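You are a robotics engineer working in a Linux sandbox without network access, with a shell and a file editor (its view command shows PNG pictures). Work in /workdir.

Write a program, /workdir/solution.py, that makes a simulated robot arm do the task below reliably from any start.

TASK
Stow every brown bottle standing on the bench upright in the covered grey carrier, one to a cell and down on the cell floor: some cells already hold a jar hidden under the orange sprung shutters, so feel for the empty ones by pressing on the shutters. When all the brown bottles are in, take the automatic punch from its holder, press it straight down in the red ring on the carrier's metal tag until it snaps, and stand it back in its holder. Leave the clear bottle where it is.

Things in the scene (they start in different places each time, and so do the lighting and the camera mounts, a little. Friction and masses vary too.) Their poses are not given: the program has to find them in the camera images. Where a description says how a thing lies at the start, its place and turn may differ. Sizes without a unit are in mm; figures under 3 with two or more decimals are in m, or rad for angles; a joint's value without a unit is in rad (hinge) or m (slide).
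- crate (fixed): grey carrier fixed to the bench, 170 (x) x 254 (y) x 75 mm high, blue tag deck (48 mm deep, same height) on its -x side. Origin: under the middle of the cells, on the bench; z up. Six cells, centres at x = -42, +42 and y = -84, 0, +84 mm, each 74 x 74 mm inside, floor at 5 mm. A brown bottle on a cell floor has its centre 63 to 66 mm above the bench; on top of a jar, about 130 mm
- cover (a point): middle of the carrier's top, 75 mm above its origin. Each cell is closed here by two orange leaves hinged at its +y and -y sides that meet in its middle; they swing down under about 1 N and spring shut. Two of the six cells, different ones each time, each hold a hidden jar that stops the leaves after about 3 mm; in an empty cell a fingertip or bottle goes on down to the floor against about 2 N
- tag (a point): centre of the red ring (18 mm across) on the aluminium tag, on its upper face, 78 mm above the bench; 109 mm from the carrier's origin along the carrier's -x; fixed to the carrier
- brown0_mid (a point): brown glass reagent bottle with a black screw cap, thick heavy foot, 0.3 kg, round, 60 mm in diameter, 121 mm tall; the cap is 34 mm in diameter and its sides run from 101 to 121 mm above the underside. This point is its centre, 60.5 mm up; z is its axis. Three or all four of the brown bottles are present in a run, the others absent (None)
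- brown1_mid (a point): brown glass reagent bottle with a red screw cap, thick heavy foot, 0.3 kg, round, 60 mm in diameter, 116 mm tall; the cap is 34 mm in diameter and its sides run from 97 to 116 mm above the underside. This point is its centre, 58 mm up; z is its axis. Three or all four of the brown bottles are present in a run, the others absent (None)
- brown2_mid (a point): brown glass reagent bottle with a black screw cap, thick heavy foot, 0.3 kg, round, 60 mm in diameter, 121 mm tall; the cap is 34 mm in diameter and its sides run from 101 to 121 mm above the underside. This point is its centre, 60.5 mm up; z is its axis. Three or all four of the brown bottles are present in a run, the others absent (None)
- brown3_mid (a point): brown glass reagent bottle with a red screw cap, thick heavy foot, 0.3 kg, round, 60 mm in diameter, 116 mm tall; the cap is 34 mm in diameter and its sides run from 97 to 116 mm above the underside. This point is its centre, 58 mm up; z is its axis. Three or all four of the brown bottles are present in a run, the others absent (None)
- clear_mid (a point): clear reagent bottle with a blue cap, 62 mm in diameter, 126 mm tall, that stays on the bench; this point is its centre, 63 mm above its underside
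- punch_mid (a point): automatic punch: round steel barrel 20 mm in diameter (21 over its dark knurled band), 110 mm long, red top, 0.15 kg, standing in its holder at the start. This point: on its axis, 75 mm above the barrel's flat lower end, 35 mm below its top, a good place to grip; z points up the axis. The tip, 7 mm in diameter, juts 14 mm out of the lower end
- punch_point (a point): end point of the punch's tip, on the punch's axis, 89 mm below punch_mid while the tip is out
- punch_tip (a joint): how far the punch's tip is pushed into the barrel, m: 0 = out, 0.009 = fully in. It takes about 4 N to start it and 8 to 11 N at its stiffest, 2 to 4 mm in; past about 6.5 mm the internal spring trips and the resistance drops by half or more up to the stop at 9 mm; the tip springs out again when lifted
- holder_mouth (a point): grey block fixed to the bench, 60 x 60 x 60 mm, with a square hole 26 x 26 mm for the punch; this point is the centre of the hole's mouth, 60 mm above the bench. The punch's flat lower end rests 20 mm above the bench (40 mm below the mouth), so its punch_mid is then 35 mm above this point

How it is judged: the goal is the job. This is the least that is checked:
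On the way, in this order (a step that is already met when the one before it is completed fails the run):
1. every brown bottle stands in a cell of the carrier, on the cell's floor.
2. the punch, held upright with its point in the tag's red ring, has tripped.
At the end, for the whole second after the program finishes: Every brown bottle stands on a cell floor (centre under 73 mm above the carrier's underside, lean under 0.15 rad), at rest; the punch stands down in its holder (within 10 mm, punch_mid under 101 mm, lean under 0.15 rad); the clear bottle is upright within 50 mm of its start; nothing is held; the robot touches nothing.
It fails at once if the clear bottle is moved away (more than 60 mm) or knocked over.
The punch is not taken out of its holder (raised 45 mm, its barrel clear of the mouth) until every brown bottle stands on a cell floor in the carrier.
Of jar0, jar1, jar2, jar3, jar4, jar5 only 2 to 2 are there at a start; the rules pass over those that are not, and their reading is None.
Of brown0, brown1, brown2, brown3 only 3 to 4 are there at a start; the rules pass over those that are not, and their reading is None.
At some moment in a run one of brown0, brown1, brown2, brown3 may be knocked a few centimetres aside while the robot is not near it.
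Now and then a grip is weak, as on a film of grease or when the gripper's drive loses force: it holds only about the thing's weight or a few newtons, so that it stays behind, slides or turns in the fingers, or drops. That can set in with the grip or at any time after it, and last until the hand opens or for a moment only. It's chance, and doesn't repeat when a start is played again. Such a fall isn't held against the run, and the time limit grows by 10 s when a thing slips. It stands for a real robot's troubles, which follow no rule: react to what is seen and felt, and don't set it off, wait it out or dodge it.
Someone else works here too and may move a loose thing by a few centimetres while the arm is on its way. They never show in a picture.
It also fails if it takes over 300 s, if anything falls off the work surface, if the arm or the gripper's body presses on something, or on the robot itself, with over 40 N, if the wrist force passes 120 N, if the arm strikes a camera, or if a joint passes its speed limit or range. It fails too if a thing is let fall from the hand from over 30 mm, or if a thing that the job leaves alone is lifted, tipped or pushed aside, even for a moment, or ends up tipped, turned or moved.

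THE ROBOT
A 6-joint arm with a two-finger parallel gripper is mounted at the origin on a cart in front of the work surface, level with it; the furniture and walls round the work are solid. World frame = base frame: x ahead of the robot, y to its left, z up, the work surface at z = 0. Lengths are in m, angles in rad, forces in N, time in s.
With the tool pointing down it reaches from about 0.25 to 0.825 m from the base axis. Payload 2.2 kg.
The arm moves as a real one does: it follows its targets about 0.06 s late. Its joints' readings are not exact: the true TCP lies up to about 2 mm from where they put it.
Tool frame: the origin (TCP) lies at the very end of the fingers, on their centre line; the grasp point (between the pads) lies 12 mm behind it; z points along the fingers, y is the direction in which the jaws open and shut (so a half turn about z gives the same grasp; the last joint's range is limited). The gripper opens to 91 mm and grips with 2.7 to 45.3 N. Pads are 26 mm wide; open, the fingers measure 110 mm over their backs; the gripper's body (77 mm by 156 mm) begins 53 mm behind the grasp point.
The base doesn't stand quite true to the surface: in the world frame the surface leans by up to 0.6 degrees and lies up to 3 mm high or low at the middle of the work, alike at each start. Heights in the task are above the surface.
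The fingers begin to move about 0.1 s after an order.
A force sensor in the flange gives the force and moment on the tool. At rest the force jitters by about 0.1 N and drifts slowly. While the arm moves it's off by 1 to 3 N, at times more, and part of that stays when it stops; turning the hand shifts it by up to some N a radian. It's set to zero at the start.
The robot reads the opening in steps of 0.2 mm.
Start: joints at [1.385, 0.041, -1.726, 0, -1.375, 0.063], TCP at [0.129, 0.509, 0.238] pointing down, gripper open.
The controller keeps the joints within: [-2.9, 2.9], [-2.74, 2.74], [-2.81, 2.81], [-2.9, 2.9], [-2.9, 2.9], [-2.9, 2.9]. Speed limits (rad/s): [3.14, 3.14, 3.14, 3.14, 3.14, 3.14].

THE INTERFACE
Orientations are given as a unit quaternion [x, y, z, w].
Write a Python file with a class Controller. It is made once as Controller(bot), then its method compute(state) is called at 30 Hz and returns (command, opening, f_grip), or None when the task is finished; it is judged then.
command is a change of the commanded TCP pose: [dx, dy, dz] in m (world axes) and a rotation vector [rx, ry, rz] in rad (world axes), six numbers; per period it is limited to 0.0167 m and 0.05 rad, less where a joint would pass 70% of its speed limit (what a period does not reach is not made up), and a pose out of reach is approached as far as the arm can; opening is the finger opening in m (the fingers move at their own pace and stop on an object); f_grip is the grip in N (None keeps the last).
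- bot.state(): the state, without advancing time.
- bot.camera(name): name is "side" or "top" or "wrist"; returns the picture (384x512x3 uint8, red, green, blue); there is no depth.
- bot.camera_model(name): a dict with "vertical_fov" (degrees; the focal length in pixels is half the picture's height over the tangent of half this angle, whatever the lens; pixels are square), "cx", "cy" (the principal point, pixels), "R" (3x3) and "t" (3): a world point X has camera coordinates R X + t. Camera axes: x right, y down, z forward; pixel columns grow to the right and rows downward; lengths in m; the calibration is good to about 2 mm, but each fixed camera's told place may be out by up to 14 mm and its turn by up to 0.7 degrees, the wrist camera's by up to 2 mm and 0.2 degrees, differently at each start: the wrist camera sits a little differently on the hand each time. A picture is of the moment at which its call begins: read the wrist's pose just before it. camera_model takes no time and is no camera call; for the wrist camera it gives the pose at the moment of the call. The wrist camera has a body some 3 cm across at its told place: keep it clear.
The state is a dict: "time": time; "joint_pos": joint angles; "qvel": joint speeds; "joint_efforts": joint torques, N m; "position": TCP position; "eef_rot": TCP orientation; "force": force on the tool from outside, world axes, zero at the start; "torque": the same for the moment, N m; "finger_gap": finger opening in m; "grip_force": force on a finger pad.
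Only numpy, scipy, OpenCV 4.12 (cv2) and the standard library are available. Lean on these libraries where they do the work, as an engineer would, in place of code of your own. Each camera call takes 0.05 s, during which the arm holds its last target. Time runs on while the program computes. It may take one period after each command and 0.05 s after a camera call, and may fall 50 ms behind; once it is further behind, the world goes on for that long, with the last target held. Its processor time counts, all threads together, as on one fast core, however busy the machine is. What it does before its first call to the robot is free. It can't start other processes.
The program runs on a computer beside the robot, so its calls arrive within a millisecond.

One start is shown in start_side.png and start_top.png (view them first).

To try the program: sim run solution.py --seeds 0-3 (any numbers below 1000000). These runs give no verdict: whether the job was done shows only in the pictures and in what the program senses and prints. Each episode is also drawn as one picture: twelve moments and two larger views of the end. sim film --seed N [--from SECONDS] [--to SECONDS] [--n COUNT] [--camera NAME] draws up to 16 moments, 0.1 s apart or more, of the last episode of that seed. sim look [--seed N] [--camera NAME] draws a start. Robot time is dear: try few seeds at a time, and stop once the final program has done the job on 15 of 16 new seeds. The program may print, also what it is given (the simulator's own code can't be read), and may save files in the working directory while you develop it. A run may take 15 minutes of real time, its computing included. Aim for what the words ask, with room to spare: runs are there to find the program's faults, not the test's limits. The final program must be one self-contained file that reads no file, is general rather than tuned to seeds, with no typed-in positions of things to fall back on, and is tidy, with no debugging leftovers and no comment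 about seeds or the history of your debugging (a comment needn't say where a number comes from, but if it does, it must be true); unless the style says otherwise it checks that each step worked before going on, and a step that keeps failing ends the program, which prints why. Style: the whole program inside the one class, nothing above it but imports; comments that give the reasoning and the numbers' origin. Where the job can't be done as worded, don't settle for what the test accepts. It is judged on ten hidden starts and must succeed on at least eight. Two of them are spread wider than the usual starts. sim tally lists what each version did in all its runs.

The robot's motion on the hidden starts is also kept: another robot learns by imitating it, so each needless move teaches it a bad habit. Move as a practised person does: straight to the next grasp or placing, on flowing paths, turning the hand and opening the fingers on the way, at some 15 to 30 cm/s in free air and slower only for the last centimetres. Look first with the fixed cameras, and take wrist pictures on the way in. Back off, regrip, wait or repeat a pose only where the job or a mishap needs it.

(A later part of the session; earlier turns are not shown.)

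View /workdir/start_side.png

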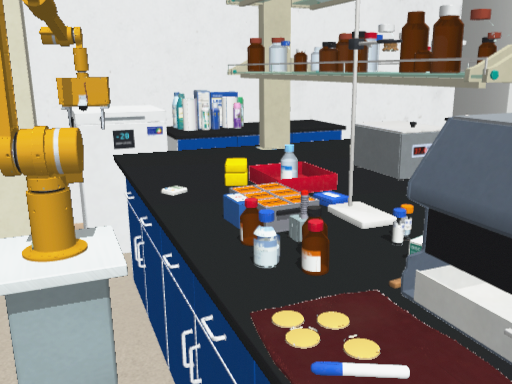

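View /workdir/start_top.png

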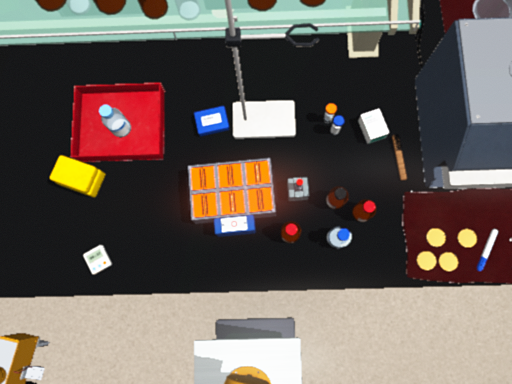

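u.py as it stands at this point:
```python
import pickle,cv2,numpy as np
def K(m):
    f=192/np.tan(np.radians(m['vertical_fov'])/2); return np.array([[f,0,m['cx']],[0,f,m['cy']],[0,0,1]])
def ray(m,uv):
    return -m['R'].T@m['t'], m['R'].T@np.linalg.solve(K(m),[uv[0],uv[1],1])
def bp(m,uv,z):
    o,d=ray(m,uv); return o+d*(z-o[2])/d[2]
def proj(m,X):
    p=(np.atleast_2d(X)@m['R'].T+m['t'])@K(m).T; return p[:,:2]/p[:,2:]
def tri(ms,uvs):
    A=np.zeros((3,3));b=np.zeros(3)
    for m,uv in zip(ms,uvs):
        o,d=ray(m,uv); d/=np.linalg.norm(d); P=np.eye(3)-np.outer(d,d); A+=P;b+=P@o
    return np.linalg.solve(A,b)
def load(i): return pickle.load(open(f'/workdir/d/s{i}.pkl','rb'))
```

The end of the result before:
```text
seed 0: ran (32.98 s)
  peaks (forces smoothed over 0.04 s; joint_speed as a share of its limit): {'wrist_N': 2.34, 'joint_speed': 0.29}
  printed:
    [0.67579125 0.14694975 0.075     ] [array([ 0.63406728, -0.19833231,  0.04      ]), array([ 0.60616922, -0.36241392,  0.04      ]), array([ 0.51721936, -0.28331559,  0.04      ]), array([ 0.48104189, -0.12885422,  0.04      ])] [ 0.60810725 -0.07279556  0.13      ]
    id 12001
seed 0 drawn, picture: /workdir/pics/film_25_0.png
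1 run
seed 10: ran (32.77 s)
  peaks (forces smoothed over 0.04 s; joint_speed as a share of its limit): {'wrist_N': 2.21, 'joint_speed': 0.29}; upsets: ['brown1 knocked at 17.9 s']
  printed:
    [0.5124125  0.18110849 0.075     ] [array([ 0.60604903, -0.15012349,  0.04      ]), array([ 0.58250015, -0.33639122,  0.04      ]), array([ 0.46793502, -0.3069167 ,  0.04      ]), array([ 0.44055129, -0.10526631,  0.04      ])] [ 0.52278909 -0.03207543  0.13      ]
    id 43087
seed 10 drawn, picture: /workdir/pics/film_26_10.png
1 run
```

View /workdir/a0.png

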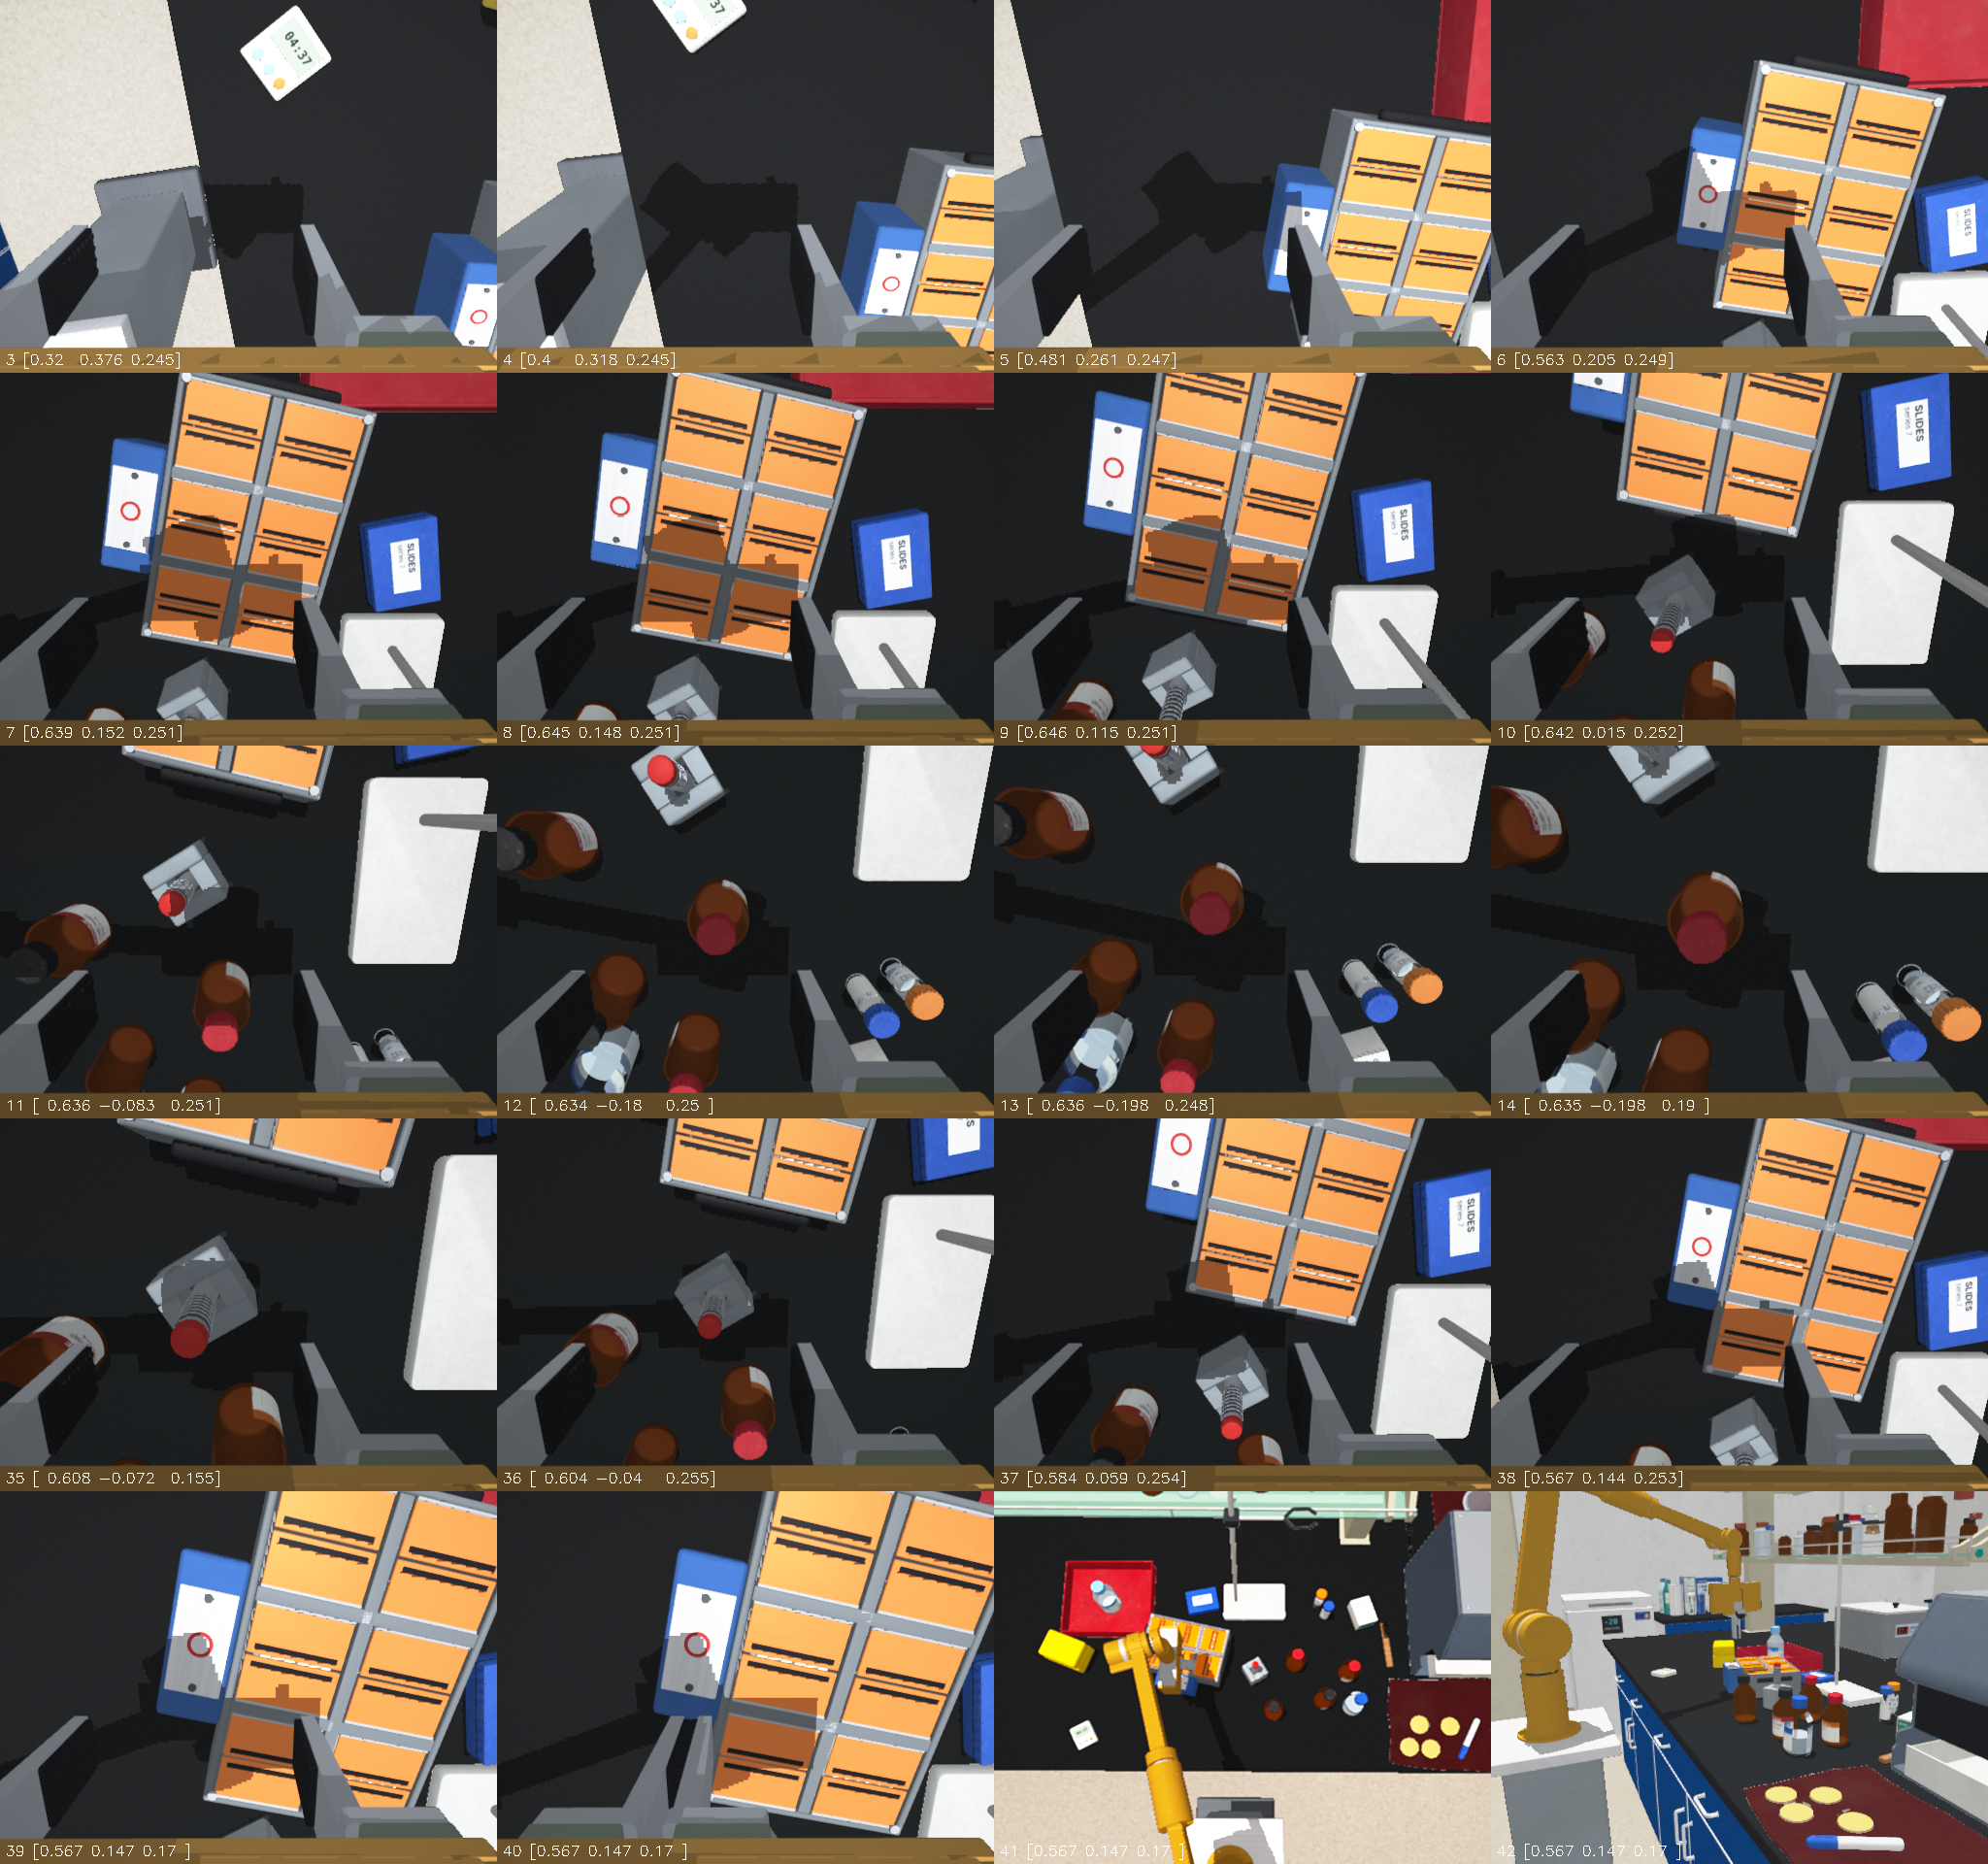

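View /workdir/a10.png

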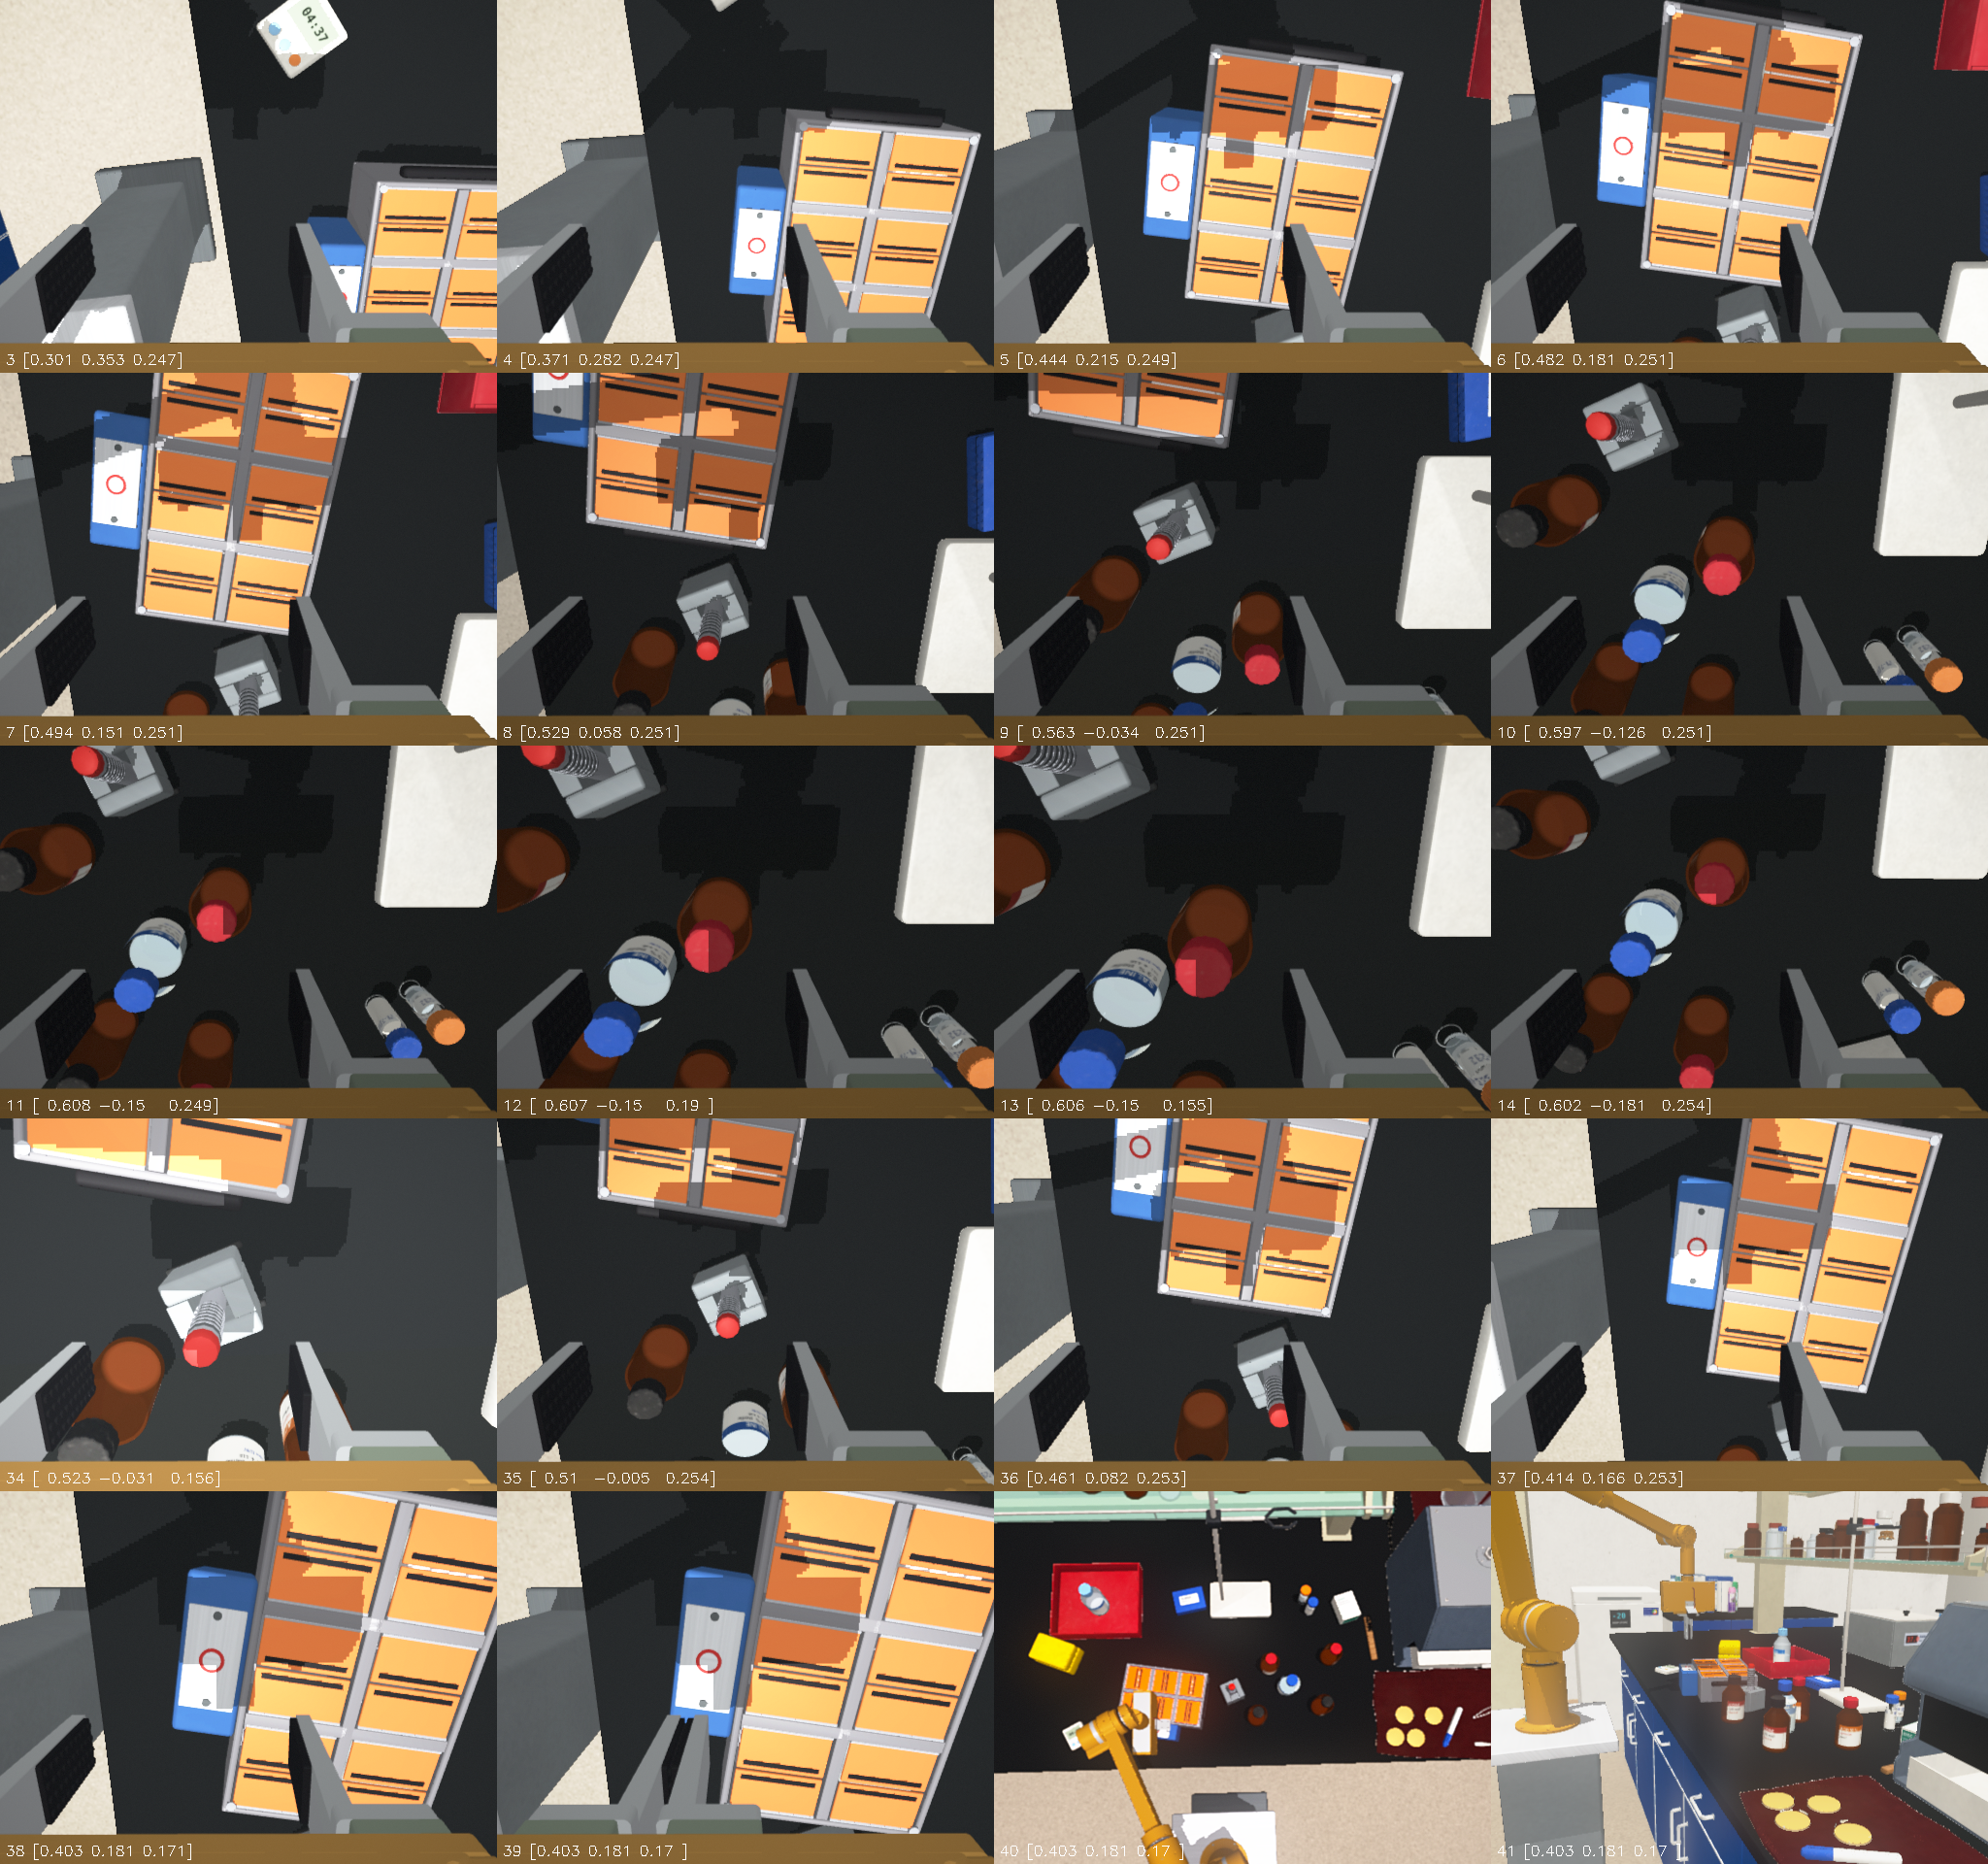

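```bash
cd /workdir; python3 - <<'E'
from u import *
ims=[]
for s in [0,10]:
    log,pics=pickle.load(open(f'd/p{s}.pkl','rb'))
    for i,p in enumerate(pics):
        if p[0]=='wrist' and p[2]['position'][2]<.2 and i<37 and i>18:
            im=p[3][110:300,110:320,::-1]; im=cv2.resize((255*np.clip(im/160.,0,1)**.7).astype('u1'),None,fx=2,fy=2,interpolation=cv2.INTER_NEAREST); cv2.putText(im,f'{s} {i}',(5,15),0,.5,(255,255,255)); ims.append(im)
ims+= [ims[0]*0]*4
cv2.imwrite('a.png',np.vstack([np.hstack(ims[i*4:i*4+4]) for i in range((len(ims)-1)//4)]))
try:
    import matplotlib; print('mpl')
except Exception as e: print(e)
log,pics=pickle.load(open(f'd/p0.pkl','rb'))
np.set_printoptions(suppress=True,precision=3,linewidth=200)
for l in log[:120:3]+log[120:260:4]: print(round(l['time'],3),l['cmd'],(l['position']-l['cmd'])*1000,l['force'].round(1),l['torque'].round(2))
for l in log[-330:-260:2]: print(round(l['time'],3),l['open'],l['finger_gap'],l['grip_force'],(l['position']-l['cmd'])*1000,l['force'].round(1))
for l in log[-200::10]: print(l['joint_pos'],(l['position']-l['cmd'])*1000,l['force'].round(1))
E
```

View /workdir/a.png

```text
No module named 'matplotlib'
0.0 [0.129 0.508 0.238] [0. 0. 0.] [0. 0. 0.] [-0. -0.  0.]
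0.15 [0.13  0.508 0.238] [-0.35   0.238 -0.014] [-0.   0.1 -0.1] [-0.   -0.    0.01]
0.25 [0.134 0.505 0.238] [-3.971  3.194  0.519] [-0.9  0.1 -0.7] [0.01 0.07 0.  ]
0.35 [0.147 0.496 0.238] [-8.353  9.119  3.751] [-1.3  2.4  0.9] [ 0.07  0.09 -0.  ]
0.45 [0.167 0.482 0.239] [-10.352  11.245   4.464] [-0.6  0.5  0.5] [ 0.01  0.05 -0.01]
0.6 [0.187 0.468 0.239] [-9.935 10.934  4.03 ] [-2.   0.6 -0.3] [ 0.05  0.06 -0.01]
0.7 [0.207 0.454 0.24 ] [-9.672 10.914  3.667] [-1.7  0.2 -0.3] [-0.    0.02 -0.  ]
0.8 [0.228 0.439 0.24 ] [-9.037 10.958  3.794] [-1.2  0.7 -0.6] [ 0.02  0.02 -0.01]
0.9 [0.248 0.425 0.24 ] [-8.815 10.684  3.865] [-1.2 -0.  -0.6] [ 0.02  0.02 -0.01]
1.05 [0.269 0.411 0.241] [-9.104 10.529  3.456] [-1.6  1.1 -0.2] [0.04 0.08 0.  ]
1.15 [0.289 0.397 0.241] [-9.227 10.431  3.26 ] [-0.2  0.3 -0.3] [ 0.01  0.02 -0.01]
1.25 [0.309 0.382 0.242] [-9.207  9.587  2.835] [-1.2  0.3  0.2] [-0.01  0.03 -0.  ]
1.35 [0.33  0.368 0.242] [-10.177   7.878   2.205] [-1.3  0.9 -1. ] [ 0.01  0.03 -0.  ]
1.5 [0.35  0.354 0.243] [-11.659   6.673   0.621] [-1.6  2.1 -0.4] [ 0.07  0.1  -0.  ]
1.6 [0.37  0.34  0.243] [-11.707   7.082   0.871] [-0.9  1.7 -0.3] [ 0.02  0.03 -0.02]
1.7 [0.391 0.325 0.244] [-11.458   6.946   0.885] [-1.5  0.2 -0.3] [0.   0.06 0.01]
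1.8 [0.411 0.311 0.244] [-11.421   6.928   0.89 ] [-1.7  0.6 -0.5] [-0.    0.04 -0.  ]
1.95 [0.432 0.297 0.245] [-11.832   7.21    0.81 ] [-0.8  1.4 -0.8] [ 0.07  0.1  -0.01]
2.05 [0.452 0.283 0.245] [-11.771   7.64    1.047] [ 0.1  0.4 -0.2] [-0.    0.02 -0.  ]
2.15 [0.472 0.268 0.246] [-11.489   7.487   0.997] [-2.   1.4 -0.8] [ 0.03  0.05 -0.  ]
2.25 [0.493 0.254 0.246] [-11.444   7.456   0.984] [-1.3  0.4  0.7] [0.01 0.07 0.01]
2.4 [0.513 0.24  0.247] [-12.004   7.695   0.839] [-2.6  1.2 -1.2] [ 0.06  0.13 -0.01]
2.5 [0.534 0.225 0.247] [-11.761   8.153   1.231] [-1.9  0.3 -0.8] [ 0.01  0.04 -0.  ]
2.6 [0.554 0.211 0.248] [-11.437   7.97    1.13 ] [-2.  -0.4 -0.7] [ 0.02  0.04 -0.  ]
2.7 [0.574 0.197 0.248] [-11.391   7.925   1.087] [-1.9  1.1 -1.4] [ 0.01  0.05 -0.  ]
2.85 [0.595 0.183 0.249] [-12.092   8.156   0.863] [-2.7 -0.   0.1] [ 0.06  0.16 -0.  ]
2.95 [0.615 0.168 0.249] [-11.626   8.572   1.426] [-1.1  0.6  0.7] [ 0.02  0.07 -0.01]
3.05 [0.633 0.156 0.25 ] [-9.355  7.     1.225] [-0.8 -0.7  0.4] [-0.01 -0.01 -0.  ]
3.15 [0.643 0.149 0.25 ] [-4.416  3.474  0.881] [-0.8 -0.3 -0.8] [-0.05 -0.01  0.01]
3.3 [0.646 0.147 0.25 ] [-1.374  1.161  0.735] [-1.9  0.3 -0.2] [ 0.01  0.07 -0.  ]
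3.4 [0.646 0.147 0.25 ] [-0.544  1.039  1.174] [-2.2  0.3  0. ] [0.02 0.08 0.01]
3.5 [0.646 0.147 0.25 ] [-0.507  1.029  1.287] [-2.2  0.5 -0.1] [0.01 0.09 0.  ]
3.6 [0.646 0.147 0.25 ] [-0.357  1.08   1.342] [-2.5  0.5 -0.4] [0.01 0.08 0.  ]
3.75 [0.646 0.146 0.25 ] [-0.108  2.043  0.852] [-2.1  0.7 -1. ] [ 0.03  0.07 -0.  ]
3.85 [0.645 0.137 0.25 ] [1.059 6.953 0.882] [-1.8  0.9  0.2] [0.07 0.08 0.01]
3.95 [0.645 0.118 0.25 ] [ 2.552 12.358  1.5  ] [-1.5  1.9 -0.5] [ 0.1   0.04 -0.  ]
4.1 [0.644 0.094 0.25 ] [1.082 6.101 1.537] [-1.4  0.5 -0.3] [ 0.04  0.06 -0.01]
4.2 [0.643 0.069 0.25 ] [ 1.31  12.755  1.344] [-0.9  0.3  0.6] [ 0.06  0.07 -0.01]
4.3 [0.642 0.044 0.25 ] [ 1.009 12.044  1.394] [-1.1  0.2 -0.3] [ 0.02  0.04 -0.01]
4.4 [0.641 0.02  0.25 ] [ 0.978 11.65   1.514] [-2.5  0.9 -0.3] [ 0.01  0.06 -0.  ]
4.55 [ 0.641 -0.005  0.25 ] [0.747 5.435 1.482] [-1.2  1.6 -0.5] [ 0.06  0.05 -0.01]
4.683 [ 0.64  -0.038  0.25 ] [ 0.897 12.959  1.252] [-2.2 -1.1  0.4] [ 0.03  0.05 -0.  ]
4.817 [ 0.638 -0.071  0.25 ] [-0.164 12.365  1.254] [-1.2  0.2 -0.8] [0.01 0.05 0.  ]
5.0 [ 0.637 -0.104  0.25 ] [-2.686  6.37  -0.08 ] [-1.8  0.6 -0.5] [ 0.05  0.08 -0.01]
5.133 [ 0.636 -0.137  0.25 ] [-0.715 13.686  0.5  ] [-3.   0.2 -1.6] [ 0.02  0.05 -0.01]
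5.267 [ 0.635 -0.169  0.25 ] [-0.176 12.608  0.426] [-0.8 -0.8 -0.1] [ 0.02  0.05 -0.  ]
5.45 [ 0.634 -0.192  0.25 ] [-0.571  2.581  0.202] [-1.8 -0.2 -0.1] [-0.01  0.06 -0.  ]
5.583 [ 0.634 -0.198  0.25 ] [-0.161  1.122  0.636] [-1.9 -0.1 -0.1] [-0.03  0.06 -0.01]
5.717 [ 0.634 -0.198  0.249] [0.034 0.387 1.886] [-1.7  0.5 -0.6] [ 0.01  0.06 -0.01]
5.85 [ 0.634 -0.198  0.235] [ 1.836 -0.063 13.054] [-1.2  0.3  1.1] [ 0.03  0.04 -0.  ]
6.033 [ 0.634 -0.198  0.206] [ 2.491 -0.237 16.744] [-1.1  0.3  1. ] [ 0.02  0.05 -0.01]
6.167 [ 0.634 -0.198  0.176] [ 1.239  0.092 13.651] [-2.  -0.2  0.5] [ 0.01  0.04 -0.  ]
6.35 [ 0.634 -0.198  0.158] [1.482 0.033 7.374] [-1.3  0.1  0.6] [ 0.    0.02 -0.01]
6.483 [ 0.634 -0.198  0.155] [-0.077  0.436  0.5  ] [-2.   0.3 -0.3] [0.02 0.08 0.01]
6.617 [ 0.634 -0.198  0.155] [0.091 0.386 0.438] [-1.7  0.5  0.4] [ 0.02  0.06 -0.  ]
6.8 [ 0.634 -0.198  0.155] [0.082 0.388 0.02 ] [-1.8  0.5  0.3] [ 0.01  0.07 -0.01]
6.933 [ 0.634 -0.198  0.165] [-0.38   0.504 -9.142] [-0.9  0.3 -0.3] [-0.   -0.01 -0.  ]
7.067 [ 0.634 -0.198  0.191] [ -3.631   1.353 -18.726] [-2.3  0.3 -0.9] [0.02 0.06 0.  ]
7.2 [ 0.634 -0.198  0.222] [ -1.967   0.918 -16.443] [-1.9  0.8 -0.3] [ 0.03  0.03 -0.01]
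7.333 [ 0.634 -0.198  0.244] [-0.969  0.666 -9.948] [-1.5 -0.2 -0.1] [0.   0.05 0.01]
7.467 [ 0.634 -0.198  0.25 ] [-0.231  0.472 -2.156] [-1.3  0.1 -0.3] [0.   0.03 0.  ]
7.6 [ 0.634 -0.2    0.25 ] [-0.225  1.849 -1.26 ] [-1.   0.4 -0.5] [ 0.01  0.03 -0.01]
7.733 [ 0.631 -0.214  0.25 ] [1.243 9.727 0.749] [-1.5  2.6 -0.8] [ 0.11  0.03 -0.01]
7.867 [ 0.626 -0.243  0.25 ] [ 2.511 13.687  4.246] [-1.1  1.2  0.7] [ 0.06  0.05 -0.  ]
8.05 [ 0.621 -0.276  0.25 ] [ 1.978 12.958  3.119] [-1.5  1.8 -1.1] [ 0.06  0.04 -0.01]
8.183 [ 0.615 -0.309  0.25 ] [ 1.78  11.989  2.86 ] [-1.7  1.1 -0.1] [0.   0.05 0.  ]
8.317 [ 0.61  -0.341  0.25 ] [ 1.396 10.56   2.814] [-1.8 -0.1  0.1] [ 0.01  0.07 -0.01]
8.5 [ 0.607 -0.359  0.25 ] [0.432 4.861 2.049] [-1.3  0.6 -0.2] [-0.02  0.05 -0.  ]
8.633 [ 0.606 -0.362  0.25 ] [-0.225 -0.687  1.21 ] [-1.7 -0.5 -0.9] [-0.03  0.07 -0.  ]
8.767 [ 0.606 -0.362  0.247] [-0.241 -0.664  4.069] [-1.5  0.5 -0.5] [ 0.01  0.05 -0.01]
8.95 [ 0.606 -0.362  0.229] [ 0.725 -1.188 10.697] [-3.7 -0.4 -0.1] [0.03 0.13 0.01]
9.083 [ 0.606 -0.362  0.199] [ 1.135 -1.403 16.425] [-2.9 -0.6  1.1] [ 0.01  0.06 -0.  ]
9.267 [ 0.606 -0.362  0.17 ] [-1.261 -0.119  5.452] [-1.9  0.8 -0.3] [0.05 0.14 0.  ]
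9.4 [ 0.606 -0.362  0.156] [ 0.29  -0.946  5.178] [-2.4 -0.2 -0.1] [-0.    0.06  0.01]
9.533 [ 0.606 -0.362  0.155] [-0.599 -0.466  0.408] [-1.  -0.1 -0.8] [-0.    0.04 -0.01]
20.433 0.091 0.091059 0.0 [ 1.994 -9.402  2.67 ] [-1.4  0.7 -0.1]
20.5 0.091 0.091059 0.0 [ 0.812 -5.756  2.676] [-2.3  0.4 -0.5]
20.567 0.091 0.091059 0.0 [-0.395 -1.919  2.676] [-1.7  1.  -0.3]
20.683 0.091 0.091059 0.0 [-0.501  0.165  2.67 ] [-1.1 -0.1 -0.5]
20.75 0.091 0.091059 0.0 [-0.391  0.14   2.746] [-1.3  0.1 -0.4]
20.817 0.091 0.091059 0.0 [-0.134  0.225  3.951] [-1.7  0.  -0.1]
20.883 0.091 0.091059 0.0 [0.973 0.569 7.633] [-1.8 -0.1  0.6]
20.95 0.091 0.091059 0.0 [ 1.978  0.893 11.973] [-1.9  0.1  1.4]
21.017 0.091 0.091059 0.0 [ 2.03   0.913 14.466] [-1.8  0.6  0.9]
21.083 0.091 0.091059 0.0 [ 1.584  0.775 14.887] [-0.9 -0.8  0.5]
21.15 0.091 0.091059 0.0 [ 1.06   0.608 13.201] [-0.9  0.6  0.4]
21.217 0.091 0.091059 0.0 [0.45  0.41  9.596] [ 0.  -0.5  0.3]
21.283 0.091 0.091059 0.0 [-0.109  0.237  5.098] [-1.7  1.9 -0.8]
21.35 0.091 0.091059 0.0 [-0.353  0.159  1.55 ] [-1.6  0.  -0.1]
21.417 0.091 0.091059 0.0 [-0.117  0.235  0.403] [-1.4  0.6  0.2]
21.483 0.091 0.091059 0.0 [0.051 0.284 0.416] [-1.6  0.6 -0. ]
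21.55 0.091 0.091059 0.0 [0.063 0.286 0.433] [-1.8  0.8 -0.1]
21.617 0 0.091059 0.0 [0.064 0.29  0.442] [-1.5  0.6 -0.2]
21.733 0 0.091059 0.0 [0.064 0.288 0.44 ] [-1.4  0.7 -0.4]
21.8 0 0.08962500000000001 0.0 [0.064 0.289 0.446] [-1.3  0.6 -0.2]
21.867 0 0.08412800000000001 0.0 [0.066 0.291 0.447] [-1.2  0.6  0.1]
21.933 0 0.077197 0.0 [0.064 0.291 0.445] [-1.4  0.6  0.1]
22.0 0 0.069788 0.0 [0.069 0.293 0.449] [-1.5  0.7  0.1]
22.067 0 0.06261800000000001 0.0 [0.065 0.29  0.446] [-1.1  0.6  0.1]
22.133 0 0.055209 0.0 [0.064 0.291 0.447] [-1.4  0.7 -0.1]
22.2 0 0.0478 0.0 [0.069 0.291 0.449] [-1.3  0.7 -0. ]
22.267 0 0.040391 0.0 [0.069 0.29  0.446] [-1.4  0.8  0. ]
22.333 0 0.032982000000000004 0.0 [0.069 0.292 0.453] [-1.4  0.8 -0.1]
22.4 0 0.025573000000000002 0.0 [0.069 0.289 0.452] [-1.5  0.7 -0.1]
22.467 0 0.018164 0.0 [0.066 0.29  0.448] [-1.5  0.6 -0.3]
22.533 0 0.010755 0.0 [0.069 0.294 0.451] [-1.3  0.7 -0.1]
22.6 0 0.003585 0.0 [0.068 0.292 0.451] [-1.4  0.8 -0.1]
22.667 0 0.000956 0.0 [0.07  0.291 0.451] [-1.7  0.5 -0.1]
22.883 0 0.000478 0.0 [0.06  0.932 0.219] [-1.5  0.9 -0.1]
22.95 0 0.000478 0.0 [ 0.691  3.124 -0.954] [-1.6  1.5 -0.4]
[-0.343  0.064 -1.588  0.357 -1.616 -1.919] [-0.459  1.089  3.256] [-1.6 -0.4  1.7]
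[-0.47   0.161 -1.546  0.584 -1.734 -2.03 ] [-0.239  0.643  2.616] [-2.5 -0.5  3.2]
[-0.488  0.18  -1.54   0.617 -1.755 -2.044] [-0.116  0.312  1.926] [-1.8 -0.5  3.9]
[-0.442  0.144 -1.544  0.527 -1.705 -2.004] [ 2.474 -2.013  2.624] [-2.  -0.5  3.5]
[-0.295  0.046 -1.594  0.273 -1.584 -1.869] [ 2.553 -0.541  4.111] [-1.3 -0.8  1.1]
[-0.125 -0.017 -1.658 -0.012 -1.498 -1.689] [2.355 0.099 4.075] [-2.1  0.5 -0.1]
[ 0.046 -0.037 -1.73  -0.311 -1.468 -1.482] [2.03  0.48  3.872] [-1.3 -1.1 -1.7]
[ 0.191 -0.016 -1.801 -0.593 -1.491 -1.281] [3.501 1.106 6.295] [-1.6 -0.8 -3.7]
[ 0.23   0.003 -1.828 -0.677 -1.511 -1.222] [1.759 0.727 3.224] [-1.8 -1.4 -4.1]
[ 0.209 -0.003 -1.828 -0.623 -1.504 -1.264] [-3.784  0.894 -5.621] [-1.1 -0.4 -3.9]
[ 0.071 -0.035 -1.76  -0.354 -1.47  -1.456] [-4.425  0.891 -6.043] [-1.3  0.3 -2.2]
[-0.091 -0.03  -1.69  -0.069 -1.482 -1.654] [-2.734  1.153 -3.086] [-1.4  0.7 -0.4]
[-0.131 -0.02  -1.67  -0.002 -1.495 -1.698] [-1.213  0.804 -1.152] [-1.5  0.5  0.2]
[-0.129  0.048 -1.599 -0.006 -1.588 -1.694] [-1.574  0.708  1.256] [-2.2  0.6  0.9]
[-0.112  0.275 -1.391 -0.037 -1.866 -1.682] [-0.507 -0.193  0.364] [-2.   0.7 -0.7]
[-0.103  0.428 -1.261 -0.058 -2.049 -1.681] [ 0.412 -0.52  -1.536] [-1.6  0.4 -0.1]
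[-0.1    0.424 -1.26  -0.062 -2.051 -1.679] [0.35  0.233 1.164] [-1.2  0.5 -1. ]
[-0.104  0.253 -1.403 -0.045 -1.84  -1.678] [2.44  1.326 4.353] [-2.2  0.2  0.5]
[-0.122  0.026 -1.613 -0.013 -1.557 -1.692] [2.285 1.391 5.253] [-1.4  0.3 -0.3]
[-0.147 -0.195 -1.83   0.031 -1.272 -1.724] [1.54  1.549 5.798] [-1.4  0.  -0.2]
```

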